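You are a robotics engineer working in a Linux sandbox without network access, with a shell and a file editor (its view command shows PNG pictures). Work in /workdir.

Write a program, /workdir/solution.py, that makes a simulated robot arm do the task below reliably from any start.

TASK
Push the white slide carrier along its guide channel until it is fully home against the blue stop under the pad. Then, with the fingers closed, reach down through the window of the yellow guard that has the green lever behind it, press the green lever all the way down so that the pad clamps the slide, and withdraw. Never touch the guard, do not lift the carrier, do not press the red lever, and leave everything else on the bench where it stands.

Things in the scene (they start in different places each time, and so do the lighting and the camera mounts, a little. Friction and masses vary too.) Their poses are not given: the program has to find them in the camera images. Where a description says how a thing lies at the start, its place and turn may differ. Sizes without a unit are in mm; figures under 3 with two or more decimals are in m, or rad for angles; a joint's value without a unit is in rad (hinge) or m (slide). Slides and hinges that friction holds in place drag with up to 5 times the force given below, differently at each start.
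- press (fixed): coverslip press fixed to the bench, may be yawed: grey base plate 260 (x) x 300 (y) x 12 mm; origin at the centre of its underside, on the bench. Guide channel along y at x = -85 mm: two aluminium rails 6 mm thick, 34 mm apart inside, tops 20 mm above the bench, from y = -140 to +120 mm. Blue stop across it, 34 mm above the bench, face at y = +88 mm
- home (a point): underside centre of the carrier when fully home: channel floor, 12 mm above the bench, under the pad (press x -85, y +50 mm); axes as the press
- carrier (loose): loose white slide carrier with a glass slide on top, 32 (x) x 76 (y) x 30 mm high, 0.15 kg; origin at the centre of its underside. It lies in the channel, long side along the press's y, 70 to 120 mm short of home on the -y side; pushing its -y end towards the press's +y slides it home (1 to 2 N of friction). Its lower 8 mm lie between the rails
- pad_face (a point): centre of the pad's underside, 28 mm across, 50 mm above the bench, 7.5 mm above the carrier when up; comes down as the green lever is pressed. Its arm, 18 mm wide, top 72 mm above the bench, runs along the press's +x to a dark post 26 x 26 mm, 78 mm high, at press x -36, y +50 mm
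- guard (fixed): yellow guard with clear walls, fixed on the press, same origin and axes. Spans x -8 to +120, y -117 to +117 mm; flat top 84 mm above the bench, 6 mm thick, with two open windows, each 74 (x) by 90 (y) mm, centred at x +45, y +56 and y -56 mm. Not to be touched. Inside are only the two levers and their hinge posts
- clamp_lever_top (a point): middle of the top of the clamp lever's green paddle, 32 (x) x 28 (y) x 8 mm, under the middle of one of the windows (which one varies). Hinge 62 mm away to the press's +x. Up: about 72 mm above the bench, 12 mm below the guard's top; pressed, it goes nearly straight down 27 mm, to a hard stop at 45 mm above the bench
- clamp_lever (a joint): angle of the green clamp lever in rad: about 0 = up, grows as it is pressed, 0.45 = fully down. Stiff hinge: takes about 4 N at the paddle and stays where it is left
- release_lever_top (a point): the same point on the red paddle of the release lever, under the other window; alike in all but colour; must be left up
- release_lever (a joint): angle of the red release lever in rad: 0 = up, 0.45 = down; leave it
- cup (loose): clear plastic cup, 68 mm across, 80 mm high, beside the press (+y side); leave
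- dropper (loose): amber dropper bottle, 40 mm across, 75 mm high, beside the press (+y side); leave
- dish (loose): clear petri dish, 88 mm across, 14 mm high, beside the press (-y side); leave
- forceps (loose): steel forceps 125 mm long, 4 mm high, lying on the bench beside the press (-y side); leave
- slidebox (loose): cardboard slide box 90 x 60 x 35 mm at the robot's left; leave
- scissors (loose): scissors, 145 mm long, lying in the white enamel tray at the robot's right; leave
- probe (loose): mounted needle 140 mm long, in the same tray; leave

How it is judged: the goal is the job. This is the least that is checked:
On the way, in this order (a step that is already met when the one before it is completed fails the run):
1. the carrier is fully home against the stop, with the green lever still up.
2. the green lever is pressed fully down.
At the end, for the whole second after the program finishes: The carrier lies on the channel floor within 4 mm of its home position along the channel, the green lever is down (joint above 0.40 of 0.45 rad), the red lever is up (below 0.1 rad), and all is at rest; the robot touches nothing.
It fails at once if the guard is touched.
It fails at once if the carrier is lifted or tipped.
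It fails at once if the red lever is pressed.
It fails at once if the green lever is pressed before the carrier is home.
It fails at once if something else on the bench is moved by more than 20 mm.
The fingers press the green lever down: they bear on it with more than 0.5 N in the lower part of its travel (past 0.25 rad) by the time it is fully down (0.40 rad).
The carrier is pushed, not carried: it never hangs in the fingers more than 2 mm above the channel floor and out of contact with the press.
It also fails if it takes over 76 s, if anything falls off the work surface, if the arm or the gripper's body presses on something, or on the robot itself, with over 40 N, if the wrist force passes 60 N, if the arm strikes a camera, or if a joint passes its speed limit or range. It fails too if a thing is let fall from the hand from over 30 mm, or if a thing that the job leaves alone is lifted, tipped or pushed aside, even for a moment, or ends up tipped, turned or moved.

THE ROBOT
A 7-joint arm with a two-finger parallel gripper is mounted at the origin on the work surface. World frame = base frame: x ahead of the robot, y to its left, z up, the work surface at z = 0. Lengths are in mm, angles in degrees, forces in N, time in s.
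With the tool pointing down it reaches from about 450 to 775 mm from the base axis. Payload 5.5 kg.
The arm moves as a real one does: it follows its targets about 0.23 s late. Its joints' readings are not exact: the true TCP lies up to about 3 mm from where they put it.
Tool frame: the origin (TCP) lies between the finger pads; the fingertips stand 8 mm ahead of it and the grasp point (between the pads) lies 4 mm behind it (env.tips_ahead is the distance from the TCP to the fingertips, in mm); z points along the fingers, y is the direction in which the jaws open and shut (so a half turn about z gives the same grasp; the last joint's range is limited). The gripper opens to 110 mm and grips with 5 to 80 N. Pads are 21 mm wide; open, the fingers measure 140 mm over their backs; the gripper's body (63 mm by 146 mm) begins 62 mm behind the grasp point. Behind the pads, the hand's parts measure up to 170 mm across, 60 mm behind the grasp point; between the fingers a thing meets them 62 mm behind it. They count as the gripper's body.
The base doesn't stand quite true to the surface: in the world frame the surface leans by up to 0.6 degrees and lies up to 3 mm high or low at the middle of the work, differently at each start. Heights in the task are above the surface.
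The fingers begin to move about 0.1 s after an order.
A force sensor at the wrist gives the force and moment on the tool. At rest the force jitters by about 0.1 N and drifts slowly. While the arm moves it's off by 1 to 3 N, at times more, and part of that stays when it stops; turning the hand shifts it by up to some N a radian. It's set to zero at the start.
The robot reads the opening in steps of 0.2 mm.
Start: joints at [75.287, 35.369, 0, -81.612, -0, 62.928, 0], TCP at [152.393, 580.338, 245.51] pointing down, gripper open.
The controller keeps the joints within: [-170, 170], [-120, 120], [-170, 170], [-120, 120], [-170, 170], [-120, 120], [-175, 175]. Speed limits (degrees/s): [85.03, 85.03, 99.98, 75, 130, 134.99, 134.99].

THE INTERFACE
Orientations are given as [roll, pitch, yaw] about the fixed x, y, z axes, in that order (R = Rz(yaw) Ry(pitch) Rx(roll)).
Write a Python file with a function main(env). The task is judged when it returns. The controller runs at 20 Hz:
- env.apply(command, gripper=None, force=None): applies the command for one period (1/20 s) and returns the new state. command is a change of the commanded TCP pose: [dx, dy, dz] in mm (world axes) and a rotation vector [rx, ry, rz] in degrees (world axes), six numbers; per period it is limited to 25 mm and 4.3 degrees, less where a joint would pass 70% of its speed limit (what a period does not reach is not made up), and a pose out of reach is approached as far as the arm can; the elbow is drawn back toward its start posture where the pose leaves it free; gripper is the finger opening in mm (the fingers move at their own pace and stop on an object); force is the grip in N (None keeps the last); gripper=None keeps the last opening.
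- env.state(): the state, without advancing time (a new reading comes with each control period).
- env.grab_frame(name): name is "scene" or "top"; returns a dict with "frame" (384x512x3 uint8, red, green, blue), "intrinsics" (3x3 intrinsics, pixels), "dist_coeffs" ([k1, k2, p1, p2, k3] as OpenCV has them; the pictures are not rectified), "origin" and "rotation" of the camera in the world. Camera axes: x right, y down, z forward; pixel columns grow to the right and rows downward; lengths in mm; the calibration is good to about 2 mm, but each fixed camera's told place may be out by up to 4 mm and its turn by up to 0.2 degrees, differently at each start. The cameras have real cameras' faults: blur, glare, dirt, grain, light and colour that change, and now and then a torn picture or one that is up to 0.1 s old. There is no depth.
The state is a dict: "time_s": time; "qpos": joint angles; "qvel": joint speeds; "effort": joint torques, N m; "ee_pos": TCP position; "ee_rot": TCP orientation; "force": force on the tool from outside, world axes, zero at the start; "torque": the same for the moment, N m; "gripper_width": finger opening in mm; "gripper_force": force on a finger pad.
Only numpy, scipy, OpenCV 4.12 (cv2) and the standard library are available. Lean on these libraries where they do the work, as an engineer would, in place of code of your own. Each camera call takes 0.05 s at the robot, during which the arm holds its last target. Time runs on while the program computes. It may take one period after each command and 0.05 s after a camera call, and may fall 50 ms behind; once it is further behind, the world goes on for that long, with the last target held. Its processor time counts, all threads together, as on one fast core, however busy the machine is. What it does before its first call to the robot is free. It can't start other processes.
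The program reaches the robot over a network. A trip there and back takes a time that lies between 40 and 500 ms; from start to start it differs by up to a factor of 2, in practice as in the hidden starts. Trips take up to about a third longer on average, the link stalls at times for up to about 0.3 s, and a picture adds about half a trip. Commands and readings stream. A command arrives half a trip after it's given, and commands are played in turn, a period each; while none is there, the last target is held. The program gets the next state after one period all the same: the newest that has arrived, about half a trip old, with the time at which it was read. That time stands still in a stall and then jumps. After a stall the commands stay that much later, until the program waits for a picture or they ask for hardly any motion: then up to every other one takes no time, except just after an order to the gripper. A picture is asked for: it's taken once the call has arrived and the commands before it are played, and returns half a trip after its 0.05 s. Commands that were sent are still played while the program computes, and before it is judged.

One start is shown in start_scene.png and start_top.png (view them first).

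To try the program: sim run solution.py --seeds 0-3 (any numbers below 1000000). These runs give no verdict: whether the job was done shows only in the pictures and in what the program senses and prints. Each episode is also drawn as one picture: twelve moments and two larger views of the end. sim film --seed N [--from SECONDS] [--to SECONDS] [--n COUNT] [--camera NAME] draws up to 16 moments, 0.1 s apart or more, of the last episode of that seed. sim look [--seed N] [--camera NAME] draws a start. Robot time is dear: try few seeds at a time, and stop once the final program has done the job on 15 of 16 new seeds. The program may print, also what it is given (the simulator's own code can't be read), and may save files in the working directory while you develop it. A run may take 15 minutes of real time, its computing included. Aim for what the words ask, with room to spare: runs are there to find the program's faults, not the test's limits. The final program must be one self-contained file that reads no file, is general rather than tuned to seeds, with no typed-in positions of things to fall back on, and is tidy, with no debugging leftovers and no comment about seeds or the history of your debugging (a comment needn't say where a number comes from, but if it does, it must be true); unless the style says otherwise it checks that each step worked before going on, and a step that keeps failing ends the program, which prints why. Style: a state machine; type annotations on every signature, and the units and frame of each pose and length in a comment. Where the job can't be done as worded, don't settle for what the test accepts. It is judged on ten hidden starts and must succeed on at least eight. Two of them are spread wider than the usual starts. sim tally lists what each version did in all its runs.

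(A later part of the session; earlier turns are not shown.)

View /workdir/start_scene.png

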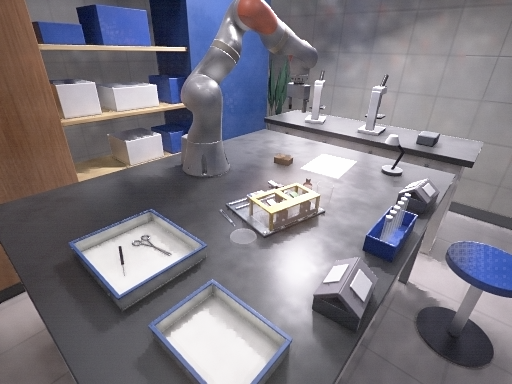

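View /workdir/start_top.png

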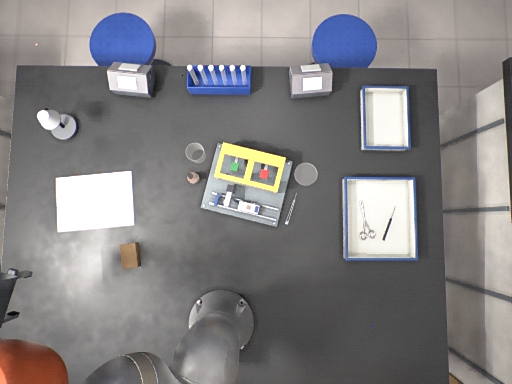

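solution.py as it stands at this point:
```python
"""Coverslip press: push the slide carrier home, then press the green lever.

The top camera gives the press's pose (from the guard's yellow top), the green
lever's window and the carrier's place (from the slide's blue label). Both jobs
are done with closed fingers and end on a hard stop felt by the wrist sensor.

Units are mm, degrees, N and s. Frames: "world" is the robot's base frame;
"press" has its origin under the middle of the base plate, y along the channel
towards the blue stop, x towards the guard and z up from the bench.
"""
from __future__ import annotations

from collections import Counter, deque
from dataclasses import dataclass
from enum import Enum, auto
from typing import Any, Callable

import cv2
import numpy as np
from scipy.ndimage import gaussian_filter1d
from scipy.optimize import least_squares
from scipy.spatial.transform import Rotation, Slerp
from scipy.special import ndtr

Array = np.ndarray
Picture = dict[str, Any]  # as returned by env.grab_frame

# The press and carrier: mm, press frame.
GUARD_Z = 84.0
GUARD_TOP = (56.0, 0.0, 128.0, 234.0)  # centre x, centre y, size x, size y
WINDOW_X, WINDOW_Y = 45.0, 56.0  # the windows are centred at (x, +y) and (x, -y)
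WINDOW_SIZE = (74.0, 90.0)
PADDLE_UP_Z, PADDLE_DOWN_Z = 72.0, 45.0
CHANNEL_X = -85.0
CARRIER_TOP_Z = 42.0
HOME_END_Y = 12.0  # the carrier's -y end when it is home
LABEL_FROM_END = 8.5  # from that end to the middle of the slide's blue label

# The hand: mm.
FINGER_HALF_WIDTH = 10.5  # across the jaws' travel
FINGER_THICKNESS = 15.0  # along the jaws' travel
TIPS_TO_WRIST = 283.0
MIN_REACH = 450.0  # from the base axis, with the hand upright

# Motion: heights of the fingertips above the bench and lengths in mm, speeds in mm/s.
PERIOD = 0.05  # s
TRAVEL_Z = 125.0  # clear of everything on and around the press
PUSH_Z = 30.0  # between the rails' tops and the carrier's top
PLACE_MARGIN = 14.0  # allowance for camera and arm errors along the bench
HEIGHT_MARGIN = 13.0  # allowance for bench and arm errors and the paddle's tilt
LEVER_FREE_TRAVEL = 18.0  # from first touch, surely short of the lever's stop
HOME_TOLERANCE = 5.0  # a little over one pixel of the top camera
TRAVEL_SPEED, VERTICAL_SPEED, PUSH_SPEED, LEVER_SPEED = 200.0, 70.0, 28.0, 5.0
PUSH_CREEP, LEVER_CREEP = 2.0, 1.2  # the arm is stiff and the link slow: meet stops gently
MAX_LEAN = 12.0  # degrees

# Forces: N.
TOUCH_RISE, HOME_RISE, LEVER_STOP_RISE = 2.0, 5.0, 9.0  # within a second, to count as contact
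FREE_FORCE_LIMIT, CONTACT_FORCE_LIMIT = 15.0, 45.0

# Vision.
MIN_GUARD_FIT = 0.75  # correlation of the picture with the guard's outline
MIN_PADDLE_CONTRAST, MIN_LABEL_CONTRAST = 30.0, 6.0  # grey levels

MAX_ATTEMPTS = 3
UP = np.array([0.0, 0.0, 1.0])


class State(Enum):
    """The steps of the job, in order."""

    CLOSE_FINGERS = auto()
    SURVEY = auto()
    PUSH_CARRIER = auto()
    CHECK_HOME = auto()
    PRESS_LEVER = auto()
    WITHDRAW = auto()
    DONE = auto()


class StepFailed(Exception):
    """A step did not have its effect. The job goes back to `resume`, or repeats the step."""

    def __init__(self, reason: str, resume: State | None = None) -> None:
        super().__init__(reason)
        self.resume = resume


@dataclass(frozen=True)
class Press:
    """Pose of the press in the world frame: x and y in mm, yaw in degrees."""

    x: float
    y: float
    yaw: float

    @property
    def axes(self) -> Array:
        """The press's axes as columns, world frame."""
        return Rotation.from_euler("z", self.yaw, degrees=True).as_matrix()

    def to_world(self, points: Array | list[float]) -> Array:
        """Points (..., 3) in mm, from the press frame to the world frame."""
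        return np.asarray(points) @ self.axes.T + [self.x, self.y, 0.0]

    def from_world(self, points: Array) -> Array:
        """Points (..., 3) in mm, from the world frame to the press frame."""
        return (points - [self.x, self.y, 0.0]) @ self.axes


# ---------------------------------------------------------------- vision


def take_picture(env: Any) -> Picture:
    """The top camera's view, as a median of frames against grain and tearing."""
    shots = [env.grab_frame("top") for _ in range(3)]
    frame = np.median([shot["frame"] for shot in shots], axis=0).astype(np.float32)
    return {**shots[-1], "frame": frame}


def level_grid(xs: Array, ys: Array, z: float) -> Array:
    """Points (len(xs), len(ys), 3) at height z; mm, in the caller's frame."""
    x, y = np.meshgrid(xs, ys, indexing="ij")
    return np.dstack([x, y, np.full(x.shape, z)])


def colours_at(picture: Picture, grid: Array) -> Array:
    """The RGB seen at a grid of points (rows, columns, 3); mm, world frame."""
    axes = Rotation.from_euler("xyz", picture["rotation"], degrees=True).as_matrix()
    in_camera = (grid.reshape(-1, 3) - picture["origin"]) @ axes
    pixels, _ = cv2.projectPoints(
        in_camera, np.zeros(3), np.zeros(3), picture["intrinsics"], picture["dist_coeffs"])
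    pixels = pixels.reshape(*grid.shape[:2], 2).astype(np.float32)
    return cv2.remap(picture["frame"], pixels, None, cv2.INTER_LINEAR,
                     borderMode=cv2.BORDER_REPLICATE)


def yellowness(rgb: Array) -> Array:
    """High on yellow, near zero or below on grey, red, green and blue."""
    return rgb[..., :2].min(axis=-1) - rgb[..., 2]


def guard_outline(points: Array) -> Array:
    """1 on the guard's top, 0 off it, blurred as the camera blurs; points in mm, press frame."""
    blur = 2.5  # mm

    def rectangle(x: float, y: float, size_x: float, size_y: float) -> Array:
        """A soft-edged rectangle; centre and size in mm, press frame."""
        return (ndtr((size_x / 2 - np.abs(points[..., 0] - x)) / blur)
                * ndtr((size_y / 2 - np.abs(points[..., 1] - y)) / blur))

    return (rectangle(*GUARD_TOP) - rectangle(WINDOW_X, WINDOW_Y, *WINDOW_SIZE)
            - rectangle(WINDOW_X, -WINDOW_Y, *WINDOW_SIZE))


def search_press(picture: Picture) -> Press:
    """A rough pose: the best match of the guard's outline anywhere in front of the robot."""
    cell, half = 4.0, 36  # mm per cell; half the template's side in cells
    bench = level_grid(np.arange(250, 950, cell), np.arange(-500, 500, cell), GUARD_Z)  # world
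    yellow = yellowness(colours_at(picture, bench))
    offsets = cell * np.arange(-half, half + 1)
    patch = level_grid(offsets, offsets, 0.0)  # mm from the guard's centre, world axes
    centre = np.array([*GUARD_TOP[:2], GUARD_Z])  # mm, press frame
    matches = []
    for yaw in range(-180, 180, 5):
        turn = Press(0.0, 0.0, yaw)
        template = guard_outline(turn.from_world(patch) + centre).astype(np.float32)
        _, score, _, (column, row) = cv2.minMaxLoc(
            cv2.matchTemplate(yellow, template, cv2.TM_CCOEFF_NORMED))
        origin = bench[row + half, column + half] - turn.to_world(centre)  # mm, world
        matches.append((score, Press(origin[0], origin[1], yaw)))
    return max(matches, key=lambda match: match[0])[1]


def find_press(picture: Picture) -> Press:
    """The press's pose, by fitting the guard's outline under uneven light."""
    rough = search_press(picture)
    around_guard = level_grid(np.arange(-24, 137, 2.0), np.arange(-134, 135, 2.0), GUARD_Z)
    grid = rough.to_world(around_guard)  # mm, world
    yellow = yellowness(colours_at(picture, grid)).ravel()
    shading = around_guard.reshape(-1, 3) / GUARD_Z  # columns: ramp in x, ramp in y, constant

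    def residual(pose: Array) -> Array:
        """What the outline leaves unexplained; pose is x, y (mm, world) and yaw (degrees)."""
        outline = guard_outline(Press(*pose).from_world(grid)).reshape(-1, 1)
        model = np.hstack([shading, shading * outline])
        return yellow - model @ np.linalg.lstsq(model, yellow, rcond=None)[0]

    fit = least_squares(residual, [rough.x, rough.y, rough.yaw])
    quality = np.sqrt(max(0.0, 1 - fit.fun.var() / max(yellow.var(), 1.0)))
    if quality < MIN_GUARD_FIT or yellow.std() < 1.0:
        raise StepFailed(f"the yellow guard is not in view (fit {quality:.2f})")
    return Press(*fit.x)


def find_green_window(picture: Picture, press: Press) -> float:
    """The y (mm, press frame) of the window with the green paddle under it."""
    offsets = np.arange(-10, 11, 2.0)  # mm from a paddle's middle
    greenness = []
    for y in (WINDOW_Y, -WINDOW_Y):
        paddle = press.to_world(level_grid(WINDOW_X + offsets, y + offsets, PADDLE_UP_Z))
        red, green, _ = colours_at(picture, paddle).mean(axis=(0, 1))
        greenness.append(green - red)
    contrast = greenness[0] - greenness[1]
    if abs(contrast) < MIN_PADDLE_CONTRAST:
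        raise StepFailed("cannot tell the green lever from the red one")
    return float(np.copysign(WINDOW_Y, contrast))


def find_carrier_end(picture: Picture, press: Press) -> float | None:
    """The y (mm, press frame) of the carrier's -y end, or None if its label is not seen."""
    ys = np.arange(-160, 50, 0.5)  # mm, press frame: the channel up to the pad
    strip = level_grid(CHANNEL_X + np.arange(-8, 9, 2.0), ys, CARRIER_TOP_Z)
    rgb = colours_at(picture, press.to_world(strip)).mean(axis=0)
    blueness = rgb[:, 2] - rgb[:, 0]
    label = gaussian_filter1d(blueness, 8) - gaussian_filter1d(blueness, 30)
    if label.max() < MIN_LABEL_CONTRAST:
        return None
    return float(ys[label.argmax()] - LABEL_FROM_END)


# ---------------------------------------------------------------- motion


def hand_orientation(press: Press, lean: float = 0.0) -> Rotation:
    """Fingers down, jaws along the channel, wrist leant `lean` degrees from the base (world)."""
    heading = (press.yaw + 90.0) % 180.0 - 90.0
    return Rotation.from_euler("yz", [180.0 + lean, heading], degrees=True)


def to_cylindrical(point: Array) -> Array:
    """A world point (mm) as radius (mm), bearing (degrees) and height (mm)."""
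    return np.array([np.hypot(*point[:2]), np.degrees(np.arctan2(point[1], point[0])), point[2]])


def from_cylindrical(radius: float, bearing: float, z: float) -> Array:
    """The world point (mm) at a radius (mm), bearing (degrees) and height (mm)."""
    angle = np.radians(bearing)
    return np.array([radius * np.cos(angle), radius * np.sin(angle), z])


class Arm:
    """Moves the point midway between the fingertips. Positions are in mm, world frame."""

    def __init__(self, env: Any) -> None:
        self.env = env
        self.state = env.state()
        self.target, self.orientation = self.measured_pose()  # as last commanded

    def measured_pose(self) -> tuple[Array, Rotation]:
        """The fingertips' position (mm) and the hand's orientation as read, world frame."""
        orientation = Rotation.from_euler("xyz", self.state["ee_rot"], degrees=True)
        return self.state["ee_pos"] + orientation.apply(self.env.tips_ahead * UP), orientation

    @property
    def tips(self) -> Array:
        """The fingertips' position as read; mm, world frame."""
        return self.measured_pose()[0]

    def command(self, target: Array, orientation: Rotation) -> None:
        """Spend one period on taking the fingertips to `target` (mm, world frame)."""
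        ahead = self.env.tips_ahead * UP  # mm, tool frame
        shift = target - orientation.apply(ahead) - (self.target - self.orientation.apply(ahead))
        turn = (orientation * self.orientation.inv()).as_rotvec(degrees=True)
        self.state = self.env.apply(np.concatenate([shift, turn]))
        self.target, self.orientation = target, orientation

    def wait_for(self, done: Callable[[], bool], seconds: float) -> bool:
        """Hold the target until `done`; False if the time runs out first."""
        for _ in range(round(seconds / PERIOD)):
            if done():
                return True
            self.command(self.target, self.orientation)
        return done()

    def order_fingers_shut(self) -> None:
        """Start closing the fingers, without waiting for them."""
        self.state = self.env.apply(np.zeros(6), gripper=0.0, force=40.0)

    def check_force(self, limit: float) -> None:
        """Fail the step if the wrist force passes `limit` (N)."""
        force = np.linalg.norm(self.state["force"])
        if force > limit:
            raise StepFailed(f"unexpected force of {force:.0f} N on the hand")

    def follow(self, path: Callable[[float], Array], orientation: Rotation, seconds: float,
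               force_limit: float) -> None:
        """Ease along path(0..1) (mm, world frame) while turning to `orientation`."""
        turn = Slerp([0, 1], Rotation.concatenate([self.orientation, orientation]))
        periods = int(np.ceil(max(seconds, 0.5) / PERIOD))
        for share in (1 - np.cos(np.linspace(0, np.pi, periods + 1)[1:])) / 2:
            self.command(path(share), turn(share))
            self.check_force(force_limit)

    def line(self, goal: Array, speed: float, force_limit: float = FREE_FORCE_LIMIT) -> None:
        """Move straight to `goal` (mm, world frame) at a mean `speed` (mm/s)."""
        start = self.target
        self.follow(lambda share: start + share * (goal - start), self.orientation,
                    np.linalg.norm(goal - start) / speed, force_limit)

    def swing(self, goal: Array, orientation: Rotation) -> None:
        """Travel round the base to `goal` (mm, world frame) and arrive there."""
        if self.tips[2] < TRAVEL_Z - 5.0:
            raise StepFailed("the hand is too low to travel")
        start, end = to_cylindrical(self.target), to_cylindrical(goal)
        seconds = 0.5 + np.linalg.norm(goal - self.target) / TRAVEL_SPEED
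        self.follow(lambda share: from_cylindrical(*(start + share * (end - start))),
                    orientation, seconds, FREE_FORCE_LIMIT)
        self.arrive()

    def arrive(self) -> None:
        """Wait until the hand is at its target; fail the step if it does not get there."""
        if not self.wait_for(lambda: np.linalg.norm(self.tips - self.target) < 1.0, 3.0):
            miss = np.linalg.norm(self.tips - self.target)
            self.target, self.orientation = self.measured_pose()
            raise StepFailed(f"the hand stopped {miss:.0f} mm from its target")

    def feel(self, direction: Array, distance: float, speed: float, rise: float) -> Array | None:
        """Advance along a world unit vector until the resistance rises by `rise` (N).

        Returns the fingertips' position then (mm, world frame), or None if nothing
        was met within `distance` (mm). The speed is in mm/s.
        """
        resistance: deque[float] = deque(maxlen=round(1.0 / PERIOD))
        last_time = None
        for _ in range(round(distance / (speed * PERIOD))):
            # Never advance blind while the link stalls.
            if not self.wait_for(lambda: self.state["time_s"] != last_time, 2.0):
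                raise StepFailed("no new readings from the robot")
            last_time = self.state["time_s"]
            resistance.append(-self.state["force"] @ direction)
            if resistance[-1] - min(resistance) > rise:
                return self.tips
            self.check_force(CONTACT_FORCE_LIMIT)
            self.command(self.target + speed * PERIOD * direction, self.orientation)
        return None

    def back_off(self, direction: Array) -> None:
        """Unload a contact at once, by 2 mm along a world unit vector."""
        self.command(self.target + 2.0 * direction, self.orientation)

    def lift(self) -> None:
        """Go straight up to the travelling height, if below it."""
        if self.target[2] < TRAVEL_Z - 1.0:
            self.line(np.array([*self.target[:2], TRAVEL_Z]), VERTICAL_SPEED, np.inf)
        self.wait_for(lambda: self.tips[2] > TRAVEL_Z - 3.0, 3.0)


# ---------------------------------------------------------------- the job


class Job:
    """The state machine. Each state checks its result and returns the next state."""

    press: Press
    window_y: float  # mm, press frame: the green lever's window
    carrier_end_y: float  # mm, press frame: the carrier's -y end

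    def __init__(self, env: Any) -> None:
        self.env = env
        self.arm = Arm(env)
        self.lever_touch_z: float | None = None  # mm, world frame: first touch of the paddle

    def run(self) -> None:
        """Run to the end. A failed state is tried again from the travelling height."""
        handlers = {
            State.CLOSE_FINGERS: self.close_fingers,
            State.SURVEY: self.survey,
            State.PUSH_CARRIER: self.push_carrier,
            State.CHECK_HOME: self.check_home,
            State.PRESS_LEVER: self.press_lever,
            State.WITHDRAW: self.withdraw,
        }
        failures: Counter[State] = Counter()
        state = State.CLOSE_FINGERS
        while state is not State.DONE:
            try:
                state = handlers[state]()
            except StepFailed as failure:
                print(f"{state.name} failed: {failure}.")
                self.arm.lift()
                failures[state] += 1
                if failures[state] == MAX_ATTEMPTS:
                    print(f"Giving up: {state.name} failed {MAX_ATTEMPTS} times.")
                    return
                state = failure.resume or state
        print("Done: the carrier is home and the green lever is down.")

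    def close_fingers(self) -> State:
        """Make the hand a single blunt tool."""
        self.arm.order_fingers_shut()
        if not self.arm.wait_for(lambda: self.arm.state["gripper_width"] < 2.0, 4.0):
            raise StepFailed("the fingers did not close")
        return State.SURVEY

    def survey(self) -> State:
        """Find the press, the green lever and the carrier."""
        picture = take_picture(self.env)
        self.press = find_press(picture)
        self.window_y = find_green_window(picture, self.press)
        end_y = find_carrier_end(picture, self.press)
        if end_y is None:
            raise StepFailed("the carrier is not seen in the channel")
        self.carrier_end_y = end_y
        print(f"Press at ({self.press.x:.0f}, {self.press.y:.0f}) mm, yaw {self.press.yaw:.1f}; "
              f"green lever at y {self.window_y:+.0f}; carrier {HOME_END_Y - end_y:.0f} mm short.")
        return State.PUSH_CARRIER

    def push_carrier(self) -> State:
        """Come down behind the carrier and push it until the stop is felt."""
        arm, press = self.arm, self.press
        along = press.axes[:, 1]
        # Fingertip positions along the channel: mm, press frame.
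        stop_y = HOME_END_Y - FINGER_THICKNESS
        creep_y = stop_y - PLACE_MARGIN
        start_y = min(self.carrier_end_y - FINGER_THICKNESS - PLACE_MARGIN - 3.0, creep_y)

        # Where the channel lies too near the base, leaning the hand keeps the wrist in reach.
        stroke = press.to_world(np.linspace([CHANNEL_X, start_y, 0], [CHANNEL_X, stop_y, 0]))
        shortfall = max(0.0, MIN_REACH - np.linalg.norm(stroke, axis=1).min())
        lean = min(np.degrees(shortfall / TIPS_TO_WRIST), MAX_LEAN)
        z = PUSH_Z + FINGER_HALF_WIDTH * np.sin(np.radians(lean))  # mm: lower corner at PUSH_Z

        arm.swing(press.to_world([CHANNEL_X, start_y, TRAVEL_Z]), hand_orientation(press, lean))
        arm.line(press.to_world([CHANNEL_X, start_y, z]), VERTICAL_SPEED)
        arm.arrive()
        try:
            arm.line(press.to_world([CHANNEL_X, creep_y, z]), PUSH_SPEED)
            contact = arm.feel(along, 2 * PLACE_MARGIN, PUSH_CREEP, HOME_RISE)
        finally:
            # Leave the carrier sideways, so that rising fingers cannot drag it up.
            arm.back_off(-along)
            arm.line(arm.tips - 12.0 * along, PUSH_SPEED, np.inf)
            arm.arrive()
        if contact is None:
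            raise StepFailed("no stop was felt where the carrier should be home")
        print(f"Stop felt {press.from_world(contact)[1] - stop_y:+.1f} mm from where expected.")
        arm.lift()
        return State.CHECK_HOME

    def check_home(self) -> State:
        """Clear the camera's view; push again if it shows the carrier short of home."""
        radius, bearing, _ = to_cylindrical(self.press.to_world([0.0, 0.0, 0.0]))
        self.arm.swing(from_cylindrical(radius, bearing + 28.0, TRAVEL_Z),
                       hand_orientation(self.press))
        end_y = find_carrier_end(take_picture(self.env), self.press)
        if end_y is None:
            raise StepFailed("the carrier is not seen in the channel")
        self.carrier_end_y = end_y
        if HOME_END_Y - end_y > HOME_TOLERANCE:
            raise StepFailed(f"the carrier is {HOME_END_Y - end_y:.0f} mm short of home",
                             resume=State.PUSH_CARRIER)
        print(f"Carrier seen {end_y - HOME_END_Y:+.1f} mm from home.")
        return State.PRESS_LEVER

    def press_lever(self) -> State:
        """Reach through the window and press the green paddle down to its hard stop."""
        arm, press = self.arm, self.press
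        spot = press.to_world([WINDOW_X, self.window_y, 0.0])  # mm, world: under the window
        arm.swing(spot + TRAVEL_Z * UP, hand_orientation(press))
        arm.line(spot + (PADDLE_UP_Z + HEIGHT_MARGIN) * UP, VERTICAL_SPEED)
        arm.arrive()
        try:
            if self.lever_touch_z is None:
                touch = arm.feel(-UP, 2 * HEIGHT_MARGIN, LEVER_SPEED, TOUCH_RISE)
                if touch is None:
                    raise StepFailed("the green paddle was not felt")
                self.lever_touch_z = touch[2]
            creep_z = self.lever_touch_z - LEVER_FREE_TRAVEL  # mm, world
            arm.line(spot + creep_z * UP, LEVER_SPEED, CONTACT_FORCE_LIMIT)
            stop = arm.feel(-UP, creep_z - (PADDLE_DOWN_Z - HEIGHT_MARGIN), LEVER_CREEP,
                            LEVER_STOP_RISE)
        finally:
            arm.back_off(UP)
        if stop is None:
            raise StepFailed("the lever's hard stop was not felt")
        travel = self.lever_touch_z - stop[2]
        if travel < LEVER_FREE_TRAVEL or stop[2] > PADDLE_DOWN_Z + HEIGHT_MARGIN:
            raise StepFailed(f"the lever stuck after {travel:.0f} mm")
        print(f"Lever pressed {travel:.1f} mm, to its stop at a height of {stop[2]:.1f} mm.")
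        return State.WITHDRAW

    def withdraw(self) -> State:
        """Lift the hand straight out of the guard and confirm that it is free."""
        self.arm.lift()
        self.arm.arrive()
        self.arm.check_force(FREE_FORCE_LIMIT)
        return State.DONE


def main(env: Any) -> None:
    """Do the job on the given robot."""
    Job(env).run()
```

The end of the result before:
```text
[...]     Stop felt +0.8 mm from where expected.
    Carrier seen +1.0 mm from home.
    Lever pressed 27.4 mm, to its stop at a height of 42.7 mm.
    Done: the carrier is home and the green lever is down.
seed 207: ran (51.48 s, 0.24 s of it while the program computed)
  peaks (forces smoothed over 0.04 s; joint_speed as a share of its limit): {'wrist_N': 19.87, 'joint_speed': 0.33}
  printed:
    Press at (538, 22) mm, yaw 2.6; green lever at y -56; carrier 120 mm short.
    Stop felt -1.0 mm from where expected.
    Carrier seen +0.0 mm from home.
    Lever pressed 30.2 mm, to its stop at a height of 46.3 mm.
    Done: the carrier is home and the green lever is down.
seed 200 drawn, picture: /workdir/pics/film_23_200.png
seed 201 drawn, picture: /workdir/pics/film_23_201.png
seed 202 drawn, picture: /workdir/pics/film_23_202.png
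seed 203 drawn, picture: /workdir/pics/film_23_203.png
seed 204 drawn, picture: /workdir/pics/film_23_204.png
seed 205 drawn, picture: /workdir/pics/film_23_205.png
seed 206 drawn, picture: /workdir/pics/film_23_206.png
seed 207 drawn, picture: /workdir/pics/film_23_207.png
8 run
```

```bash
cd /workdir; sim run solution.py --seeds 118; sim run solution.py --seeds 123
```

```text
seed 118: ran (47.66 s, 0.15 s of it while the program computed)
  peaks (forces smoothed over 0.04 s; joint_speed as a share of its limit): {'wrist_N': 19.67, 'joint_speed': 0.27}
  printed:
    Press at (525, 198) mm, yaw -10.3; green lever at y +56; carrier 94 mm short.
    Stop felt +1.1 mm from where expected.
    Carrier seen +1.5 mm from home.
    Lever pressed 26.4 mm, to its stop at a height of 47.2 mm.
    Done: the carrier is home and the green lever is down.
seed 118 drawn, picture: /workdir/pics/film_24_118.png
1 run
seed 123: ran (29.83 s, 0.15 s of it while the program computed)
  peaks (forces smoothed over 0.04 s; joint_speed as a share of its limit): {'wrist_N': 11.36, 'joint_speed': 0.34}
  printed:
    Press at (557, -198) mm, yaw -10.7; green lever at y +56; carrier 73 mm short.
    Stop felt -2.1 mm from where expected.
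    CHECK_HOME failed: the carrier is not seen in the channel.
    CHECK_HOME failed: the carrier is not seen in the channel.
    CHECK_HOME failed: the carrier is not seen in the channel.
    Giving up: CHECK_HOME failed 3 times.
seed 123 drawn, picture: /workdir/pics/film_25_123.png
1 run
```

```bash
cd /workdir; sim film --seed 123 --from 0 --to 29 --n 2 --camera top; python3 -c "
import cv2,numpy as np
a=cv2.imread('pics/film_25_123.png'); print(a.shape)
b=a[675:,:600]; c=cv2.imread('looks/t123.png')
cv2.imwrite('m.png',np.hstack([cv2.resize(c[110:250,210:350],(800,800),interpolation=cv2.INTER_CUBIC),cv2.resize(b[129:293,246:410],(800,800),interpolation=cv2.INTER_CUBIC)]))"
```

View /workdir/m.png

```text
picture: /workdir/pics/part_1_123.png
(1125, 1200, 3)
```

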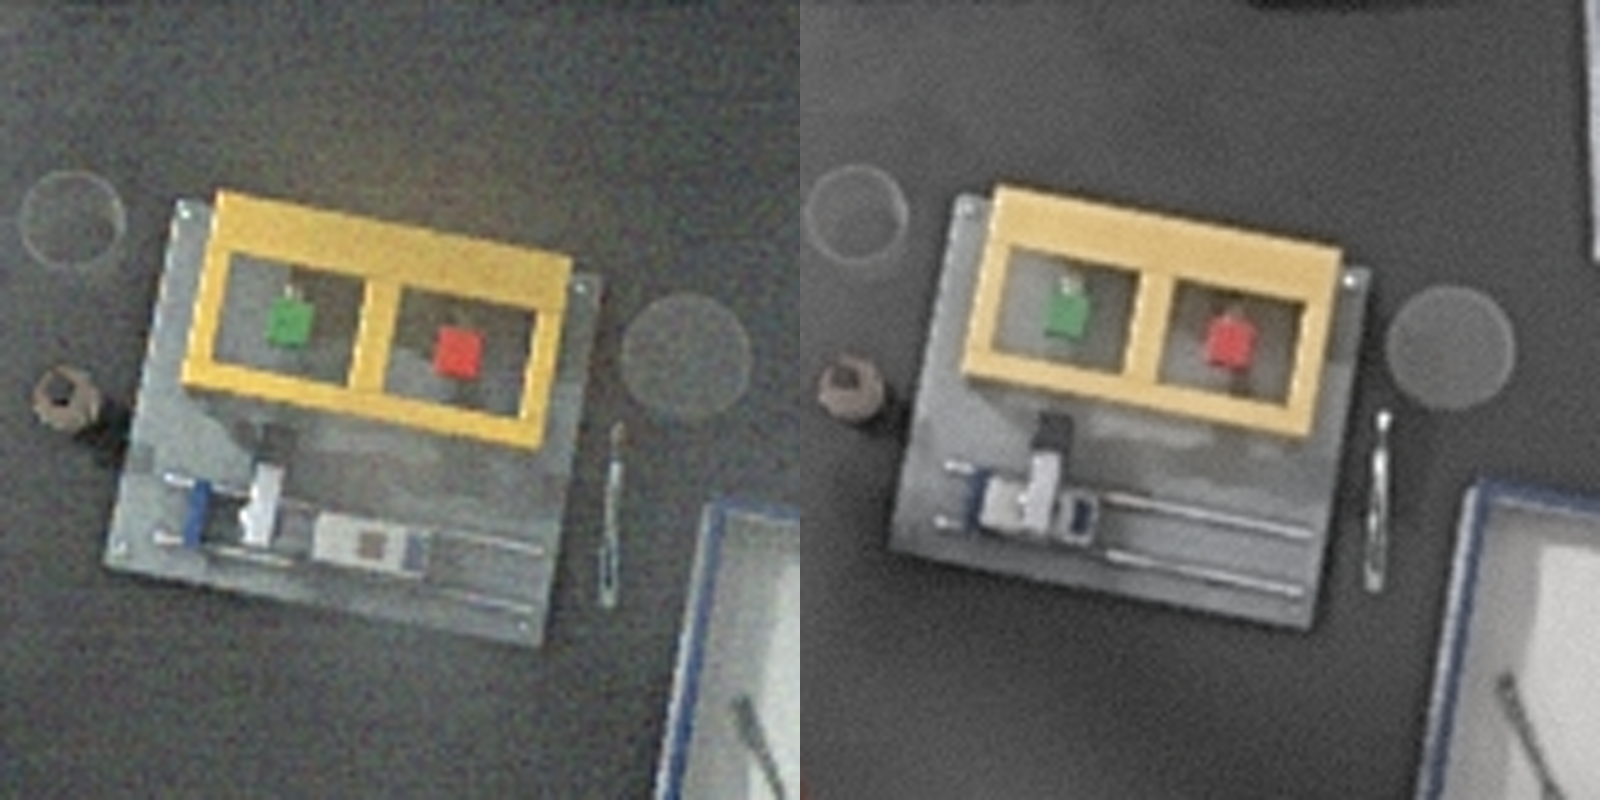

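```bash
cd /workdir; python3 - <<'E'
s=open('solution.py').read()
def rep(a,b):
    global s
    assert s.count(a)==1,a
    s=s.replace(a,b)
rep("30.0, 6.0  # grey","30.0, 13.0  # grey")
rep("CHANNEL_X = -85.0\n","CHANNEL_X = -85.0\nCHANNEL_MOUTH_Y = -140.0  # the rails' open end\n")
rep("    carrier_end_y: float  # mm, press frame: the carrier's -y end","    carrier_end_y: float | None  # mm, press frame: the carrier's -y end; None if obscured")
a=s.index("        end_y = find_carrier_end(picture, self.press)"); b=s.index("        return State.PUSH_CARRIER\n")
s=s[:a]+'''        self.carrier_end_y = find_carrier_end(picture, self.press)
        print(f"Press at ({self.press.x:.0f}, {self.press.y:.0f}) mm, yaw {self.press.yaw:.1f}; "
              f"green lever at y {self.window_y:+.0f} mm.")
'''+s[b:]
rep('''        start_y = min(self.carrier_end_y - FINGER_THICKNESS - PLACE_MARGIN - 3.0, creep_y)
''','''        if self.carrier_end_y is None:
            print("The carrier's label is obscured; sweeping the whole channel.")
            start_y = CHANNEL_MOUTH_Y
        else:
            start_y = min(self.carrier_end_y - FINGER_THICKNESS - PLACE_MARGIN - 3.0, creep_y)
''')
rep('''        if end_y is None:
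            raise StepFailed("the carrier is not seen in the channel")
        self.carrier_end_y = end_y
''','''        self.carrier_end_y = end_y
        if end_y is None:
            print("The carrier's label is obscured; relying on the stop that was felt.")
            return State.PRESS_LEVER
''')
rep("or None if its label is not seen.","or None if its label is not clear.")
open('solution.py','w').write(s)
E
sim run solution.py --seeds 123; sim run solution.py --seeds 300-307
```

```text
seed 123: ran (46.75 s, 0.24 s of it while the program computed)
  peaks (forces smoothed over 0.04 s; joint_speed as a share of its limit): {'wrist_N': 19.65, 'joint_speed': 0.35}
  printed:
    Press at (557, -198) mm, yaw -10.7; green lever at y +56 mm.
    The carrier's label is obscured; sweeping the whole channel.
    Stop felt -2.1 mm from where expected.
    The carrier's label is obscured; relying on the stop that was felt.
    Lever pressed 25.0 mm, to its stop at a height of 48.0 mm.
    Done: the carrier is home and the green lever is down.
seed 123 drawn, picture: /workdir/pics/film_26_123.png
1 run
seed 300: ran (48.08 s, 0.22 s of it while the program computed)
  peaks (forces smoothed over 0.04 s; joint_speed as a share of its limit): {'wrist_N': 19.11, 'joint_speed': 0.33}
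  printed:
    Press at (575, -66) mm, yaw -8.6; green lever at y +56 mm.
    Stop felt +0.4 mm from where expected.
    Carrier seen +0.5 mm from home.
    Lever pressed 28.5 mm, to its stop at a height of 45.3 mm.
    Done: the carrier is home and the green lever is down.
seed 301: ran (49.13 s)
  peaks (forces smoothed over 0.04 s; joint_speed as a share of its limit): {'wrist_N': 18.88, 'joint_speed': 0.34}
  printed:
    Press at (514, -96) mm, yaw 14.7; green lever at y +56 mm.
    Stop felt +3.3 mm from where expected.
    Carrier seen +0.5 mm from home.
    Lever pressed 27.5 mm, to its stop at a height of 41.5 mm.
    Done: the carrier is home and the green lever is down.
seed 302: ran (47.58 s, 0.23 s of it while the program computed)
  peaks (forces smoothed over 0.04 s; joint_speed as a share of its limit): {'wrist_N': 18.72, 'joint_speed': 0.33}
  printed:
    Press at (552, -46) mm, yaw 2.0; green lever at y -56 mm.
    Stop felt +1.4 mm from where expected.
    Carrier seen +1.0 mm from home.
    Lever pressed 26.0 mm, to its stop at a height of 46.7 mm.
    Done: the carrier is home and the green lever is down.
seed 303: ran (47.82 s, 0.18 s of it while the program computed)
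  peaks (forces smoothed over 0.04 s; joint_speed as a share of its limit): {'wrist_N': 18.98, 'joint_speed': 0.32}
  printed:
    Press at (570, -21) mm, yaw -7.8; green lever at y +56 mm.
    Stop felt -0.2 mm from where expected.
    Carrier seen +0.0 mm from home.
    Lever pressed 25.7 mm, to its stop at a height of 43.3 mm.
    Done: the carrier is home and the green lever is down.
seed 304: ran (44.35 s, 0.23 s of it while the program computed)
  peaks (forces smoothed over 0.04 s; joint_speed as a share of its limit): {'wrist_N': 18.19, 'joint_speed': 0.29}
  printed:
    Press at (542, 186) mm, yaw 4.4; green lever at y -56 mm.
    Stop felt -4.7 mm from where expected.
    The carrier's label is obscured; relying on the stop that was felt.
    Lever pressed 26.9 mm, to its stop at a height of 47.4 mm.
    Done: the carrier is home and the green lever is down.
seed 305: ran (47.51 s, 0.16 s of it while the program computed)
  peaks (forces smoothed over 0.04 s; joint_speed as a share of its limit): {'wrist_N': 17.69, 'joint_speed': 0.32}
  printed:
    Press at (589, -0) mm, yaw 1.5; green lever at y +56 mm.
    Stop felt -2.4 mm from where expected.
    Carrier seen +1.5 mm from home.
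    Lever pressed 28.2 mm, to its stop at a height of 45.6 mm.
    Done: the carrier is home and the green lever is down.
seed 306: ran (49.6 s, 0.33 s of it while the program computed)
  peaks (forces smoothed over 0.04 s; joint_speed as a share of its limit): {'wrist_N': 19.79, 'joint_speed': 0.33}
  printed:
    Press at (572, -57) mm, yaw 12.2; green lever at y +56 mm.
    Stop felt -1.2 mm from where expected.
    Carrier seen +1.0 mm from home.
    Lever pressed 27.5 mm, to its stop at a height of 49.0 mm.
    Done: the carrier is home and the green lever is down.
seed 307: ran (45.67 s, 0.23 s of it while the program computed)
  peaks (forces smoothed over 0.04 s; joint_speed as a share of its limit): {'wrist_N': 20.41, 'joint_speed': 0.31}
  printed:
    Press at (529, 108) mm, yaw 13.6; green lever at y +56 mm.
    Stop felt -4.9 mm from where expected.
    Carrier seen +1.0 mm from home.
    Lever pressed 25.8 mm, to its stop at a height of 47.1 mm.
    Done: the carrier is home and the green lever is down.
seed 300 drawn, picture: /workdir/pics/film_34_300.png
seed 301 drawn, picture: /workdir/pics/film_34_301.png
seed 302 drawn, picture: /workdir/pics/film_34_302.png
seed 303 drawn, picture: /workdir/pics/film_34_303.png
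seed 304 drawn, picture: /workdir/pics/film_34_304.png
seed 305 drawn, picture: /workdir/pics/film_34_305.png
seed 306 drawn, picture: /workdir/pics/film_34_306.png
seed 307 drawn, picture: /workdir/pics/film_34_307.png
8 run
```

```bash
cd /workdir; sim run solution.py --seeds 308-315 | grep -v drawn; python3 -c "
import cv2,glob,numpy as np
T=[]
for s in range(300,316):
    a=cv2.imread(glob.glob(f'pics/film_*_{s}.png')[0])[675:,600:]
    t=cv2.resize(a[165:300,235:435],(490,330),interpolation=cv2.INTER_CUBIC); cv2.putText(t,str(s),(5,25),0,.8,(0,255,255),2); T.append(t)
cv2.imwrite('m.png',np.vstack([np.hstack(T[i:i+4]) for i in range(0,16,4)]))"; sim tally
```

View /workdir/m.png

```bash
cd /workdir; sed -n '/^class Job/,$p' solution.py
```

```text
seed 308: ran (49.24 s, 0.26 s of it while the program computed)
  peaks (forces smoothed over 0.04 s; joint_speed as a share of its limit): {'wrist_N': 17.54, 'joint_speed': 0.35}
  printed:
    Press at (522, -110) mm, yaw -0.0; green lever at y -56 mm.
    Stop felt -0.8 mm from where expected.
    The carrier's label is obscured; relying on the stop that was felt.
    Lever pressed 28.3 mm, to its stop at a height of 43.6 mm.
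    Done: the carrier is home and the green lever is down.
seed 309: ran (49.28 s, 0.23 s of it while the program computed)
  peaks (forces smoothed over 0.04 s; joint_speed as a share of its limit): {'wrist_N': 20.83, 'joint_speed': 0.34}
  printed:
    Press at (560, -138) mm, yaw 3.9; green lever at y -56 mm.
    Stop felt +3.0 mm from where expected.
    Carrier seen -0.5 mm from home.
    Lever pressed 26.3 mm, to its stop at a height of 44.7 mm.
    Done: the carrier is home and the green lever is down.
seed 310: ran (47.13 s, 0.08 s of it while the program computed)
  peaks (forces smoothed over 0.04 s; joint_speed as a share of its limit): {'wrist_N': 19.95, 'joint_speed': 0.31}
  printed:
    Press at (543, 67) mm, yaw 6.4; green lever at y +56 mm.
    Stop felt -1.2 mm from where expected.
    Carrier seen -0.5 mm from home.
    Lever pressed 26.4 mm, to its stop at a height of 41.2 mm.
    Done: the carrier is home and the green lever is down.
seed 311: ran (47.5 s, 0.23 s of it while the program computed)
  peaks (forces smoothed over 0.04 s; joint_speed as a share of its limit): {'wrist_N': 21.78, 'joint_speed': 0.31}
  printed:
    Press at (500, 71) mm, yaw 6.9; green lever at y +56 mm.
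    Stop felt -3.1 mm from where expected.
    Carrier seen +1.5 mm from home.
    Lever pressed 26.7 mm, to its stop at a height of 45.8 mm.
    Done: the carrier is home and the green lever is down.
seed 312: ran (53.48 s, 0.21 s of it while the program computed)
  peaks (forces smoothed over 0.04 s; joint_speed as a share of its limit): {'wrist_N': 19.35, 'joint_speed': 0.33}
  printed:
    Press at (561, -92) mm, yaw -16.5; green lever at y -56 mm.
    Stop felt +5.8 mm from where expected.
    Carrier seen +0.0 mm from home.
    Lever pressed 27.6 mm, to its stop at a height of 42.8 mm.
    Done: the carrier is home and the green lever is down.
seed 313: ran (46.96 s, 0.14 s of it while the program computed)
  peaks (forces smoothed over 0.04 s; joint_speed as a share of its limit): {'wrist_N': 20.01, 'joint_speed': 0.34}
  printed:
    Press at (511, -102) mm, yaw -3.3; green lever at y +56 mm.
    Stop felt -3.8 mm from where expected.
    Carrier seen +0.5 mm from home.
    Lever pressed 26.0 mm, to its stop at a height of 42.7 mm.
    Done: the carrier is home and the green lever is down.
seed 314: ran (47.89 s, 0.19 s of it while the program computed)
  peaks (forces smoothed over 0.04 s; joint_speed as a share of its limit): {'wrist_N': 19.15, 'joint_speed': 0.31}
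  printed:
    Press at (527, 79) mm, yaw 2.4; green lever at y +56 mm.
    Stop felt +0.3 mm from where expected.
    Carrier seen +2.0 mm from home.
    Lever pressed 28.0 mm, to its stop at a height of 44.1 mm.
    Done: the carrier is home and the green lever is down.
seed 315: ran (47.05 s, 0.11 s of it while the program computed)
  peaks (forces smoothed over 0.04 s; joint_speed as a share of its limit): {'wrist_N': 17.61, 'joint_speed': 0.31}
  printed:
    Press at (597, 74) mm, yaw 8.1; green lever at y -56 mm.
    Stop felt +1.6 mm from where expected.
    Carrier seen +1.0 mm from home.
    Lever pressed 26.7 mm, to its stop at a height of 45.6 mm.
    Done: the carrier is home and the green lever is down.
8 run
version 1, grab.py: 8 runs, on seeds 0-7; peak wrist force 0 N, highest fall 0 mm, largest shift of a thing to be left alone 0 mm
version 2, exp.py: 1 runs, on seeds 0; peak wrist force 56 N, highest fall 0 mm, largest shift of a thing to be left alone 0 mm
version 3, dev.py: 4 runs, on seeds 0-3; peak wrist force 17 N, highest fall 0 mm, largest shift of a thing to be left alone 0 mm
version 4, dev.py: 2 runs, on seeds 0-1; peak wrist force 20 N, highest fall 0 mm, largest shift of a thing to be left alone 0 mm
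version 5, solution.py: 10 runs, on seeds 118,123,200-207; peak wrist force 21 N, highest fall 0 mm, largest shift of a thing to be left alone 0 mm
version 6, solution.py as it stands: 17 runs, on seeds 123,300-315; peak wrist force 22 N, highest fall 0 mm, largest shift of a thing to be left alone 0 mm
```

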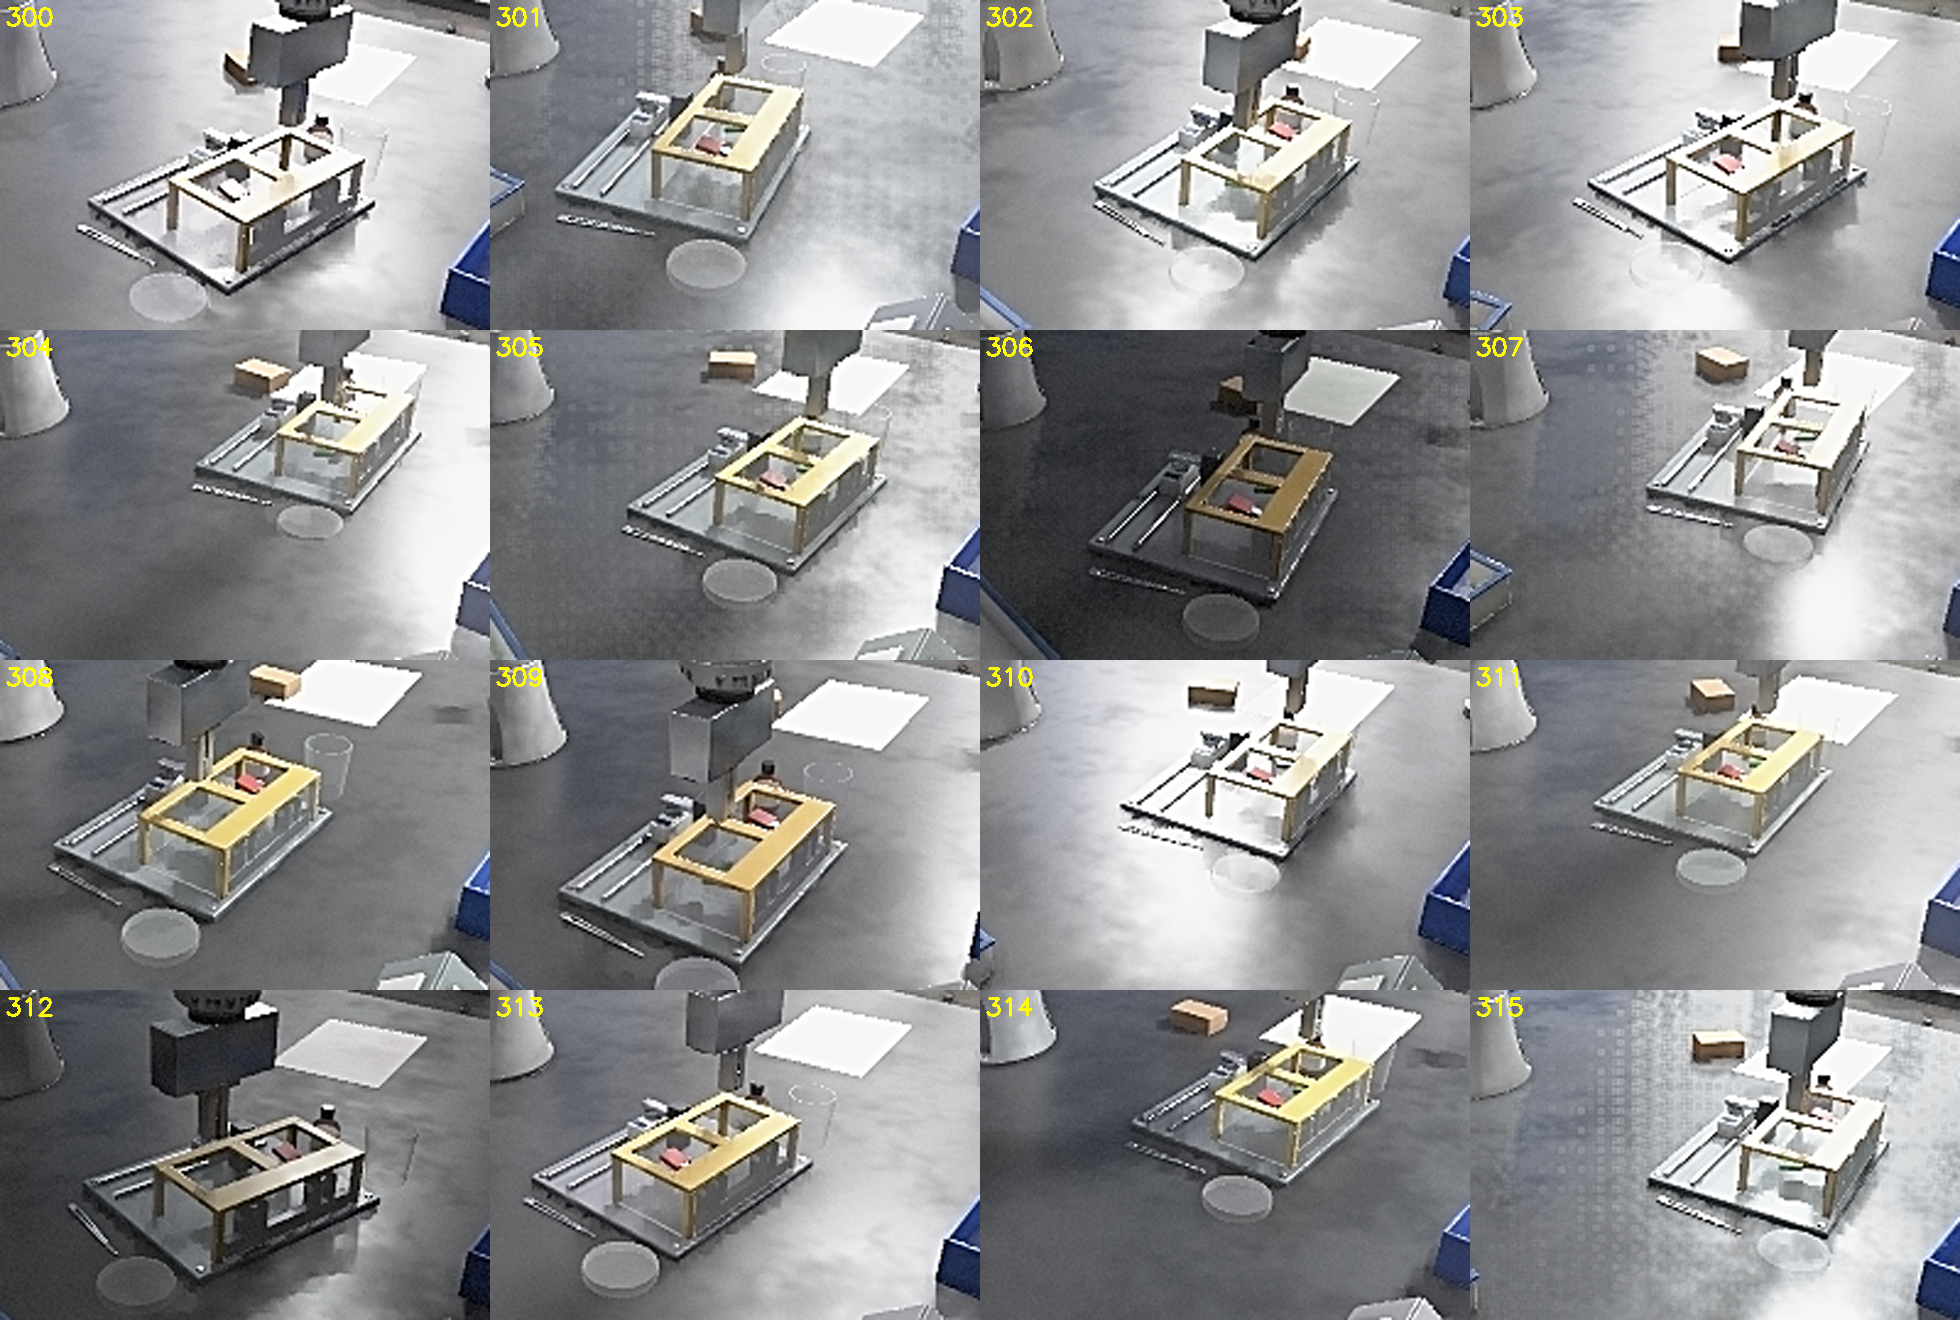

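```text
class Job:
    """The state machine. Each state checks its result and returns the next state."""

    press: Press
    window_y: float  # mm, press frame: the green lever's window
    carrier_end_y: float | None  # mm, press frame: the carrier's -y end; None if obscured

    def __init__(self, env: Any) -> None:
        self.env = env
        self.arm = Arm(env)
        self.lever_touch_z: float | None = None  # mm, world frame: first touch of the paddle

    def run(self) -> None:
        """Run to the end. A failed state is tried again from the travelling height."""
        handlers = {
            State.CLOSE_FINGERS: self.close_fingers,
            State.SURVEY: self.survey,
            State.PUSH_CARRIER: self.push_carrier,
            State.CHECK_HOME: self.check_home,
            State.PRESS_LEVER: self.press_lever,
            State.WITHDRAW: self.withdraw,
        }
        failures: Counter[State] = Counter()
        state = State.CLOSE_FINGERS
        while state is not State.DONE:
            try:
                state = handlers[state]()
            except StepFailed as failure:
                print(f"{state.name} failed: {failure}.")
                self.arm.lift()
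                failures[state] += 1
                if failures[state] == MAX_ATTEMPTS:
                    print(f"Giving up: {state.name} failed {MAX_ATTEMPTS} times.")
                    return
                state = failure.resume or state
        print("Done: the carrier is home and the green lever is down.")

    def close_fingers(self) -> State:
        """Make the hand a single blunt tool."""
        self.arm.order_fingers_shut()
        if not self.arm.wait_for(lambda: self.arm.state["gripper_width"] < 2.0, 4.0):
            raise StepFailed("the fingers did not close")
        return State.SURVEY

    def survey(self) -> State:
        """Find the press, the green lever and the carrier."""
        picture = take_picture(self.env)
        self.press = find_press(picture)
        self.window_y = find_green_window(picture, self.press)
        self.carrier_end_y = find_carrier_end(picture, self.press)
        print(f"Press at ({self.press.x:.0f}, {self.press.y:.0f}) mm, yaw {self.press.yaw:.1f}; "
              f"green lever at y {self.window_y:+.0f} mm.")
        return State.PUSH_CARRIER

    def push_carrier(self) -> State:
        """Come down behind the carrier and push it until the stop is felt."""
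        arm, press = self.arm, self.press
        along = press.axes[:, 1]
        # Fingertip positions along the channel: mm, press frame.
        stop_y = HOME_END_Y - FINGER_THICKNESS
        creep_y = stop_y - PLACE_MARGIN
        if self.carrier_end_y is None:
            print("The carrier's label is obscured; sweeping the whole channel.")
            start_y = CHANNEL_MOUTH_Y
        else:
            start_y = min(self.carrier_end_y - FINGER_THICKNESS - PLACE_MARGIN - 3.0, creep_y)

        # Where the channel lies too near the base, leaning the hand keeps the wrist in reach.
        stroke = press.to_world(np.linspace([CHANNEL_X, start_y, 0], [CHANNEL_X, stop_y, 0]))
        shortfall = max(0.0, MIN_REACH - np.linalg.norm(stroke, axis=1).min())
        lean = min(np.degrees(shortfall / TIPS_TO_WRIST), MAX_LEAN)
        z = PUSH_Z + FINGER_HALF_WIDTH * np.sin(np.radians(lean))  # mm: lower corner at PUSH_Z

        arm.swing(press.to_world([CHANNEL_X, start_y, TRAVEL_Z]), hand_orientation(press, lean))
        arm.line(press.to_world([CHANNEL_X, start_y, z]), VERTICAL_SPEED)
        arm.arrive()
        try:
            arm.line(press.to_world([CHANNEL_X, creep_y, z]), PUSH_SPEED)
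            contact = arm.feel(along, 2 * PLACE_MARGIN, PUSH_CREEP, HOME_RISE)
        finally:
            # Leave the carrier sideways, so that rising fingers cannot drag it up.
            arm.back_off(-along)
            arm.line(arm.tips - 12.0 * along, PUSH_SPEED, np.inf)
            arm.arrive()
        if contact is None:
            raise StepFailed("no stop was felt where the carrier should be home")
        print(f"Stop felt {press.from_world(contact)[1] - stop_y:+.1f} mm from where expected.")
        arm.lift()
        return State.CHECK_HOME

    def check_home(self) -> State:
        """Clear the camera's view; push again if it shows the carrier short of home."""
        radius, bearing, _ = to_cylindrical(self.press.to_world([0.0, 0.0, 0.0]))
        self.arm.swing(from_cylindrical(radius, bearing + 28.0, TRAVEL_Z),
                       hand_orientation(self.press))
        end_y = find_carrier_end(take_picture(self.env), self.press)
        self.carrier_end_y = end_y
        if end_y is None:
            print("The carrier's label is obscured; relying on the stop that was felt.")
            return State.PRESS_LEVER
        if HOME_END_Y - end_y > HOME_TOLERANCE:
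            raise StepFailed(f"the carrier is {HOME_END_Y - end_y:.0f} mm short of home",
                             resume=State.PUSH_CARRIER)
        print(f"Carrier seen {end_y - HOME_END_Y:+.1f} mm from home.")
        return State.PRESS_LEVER

    def press_lever(self) -> State:
        """Reach through the window and press the green paddle down to its hard stop."""
        arm, press = self.arm, self.press
        spot = press.to_world([WINDOW_X, self.window_y, 0.0])  # mm, world: under the window
        arm.swing(spot + TRAVEL_Z * UP, hand_orientation(press))
        arm.line(spot + (PADDLE_UP_Z + HEIGHT_MARGIN) * UP, VERTICAL_SPEED)
        arm.arrive()
        try:
            if self.lever_touch_z is None:
                touch = arm.feel(-UP, 2 * HEIGHT_MARGIN, LEVER_SPEED, TOUCH_RISE)
                if touch is None:
                    raise StepFailed("the green paddle was not felt")
                self.lever_touch_z = touch[2]
            creep_z = self.lever_touch_z - LEVER_FREE_TRAVEL  # mm, world
            arm.line(spot + creep_z * UP, LEVER_SPEED, CONTACT_FORCE_LIMIT)
            stop = arm.feel(-UP, creep_z - (PADDLE_DOWN_Z - HEIGHT_MARGIN), LEVER_CREEP,
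                            LEVER_STOP_RISE)
        finally:
            arm.back_off(UP)
        if stop is None:
            raise StepFailed("the lever's hard stop was not felt")
        travel = self.lever_touch_z - stop[2]
        if travel < LEVER_FREE_TRAVEL or stop[2] > PADDLE_DOWN_Z + HEIGHT_MARGIN:
            raise StepFailed(f"the lever stuck after {travel:.0f} mm")
        print(f"Lever pressed {travel:.1f} mm, to its stop at a height of {stop[2]:.1f} mm.")
        return State.WITHDRAW

    def withdraw(self) -> State:
        """Lift the hand straight out of the guard and confirm that it is free."""
        self.arm.lift()
        self.arm.arrive()
        self.arm.check_force(FREE_FORCE_LIMIT)
        return State.DONE


def main(env: Any) -> None:
    """Do the job on the given robot."""
    Job(env).run()
```

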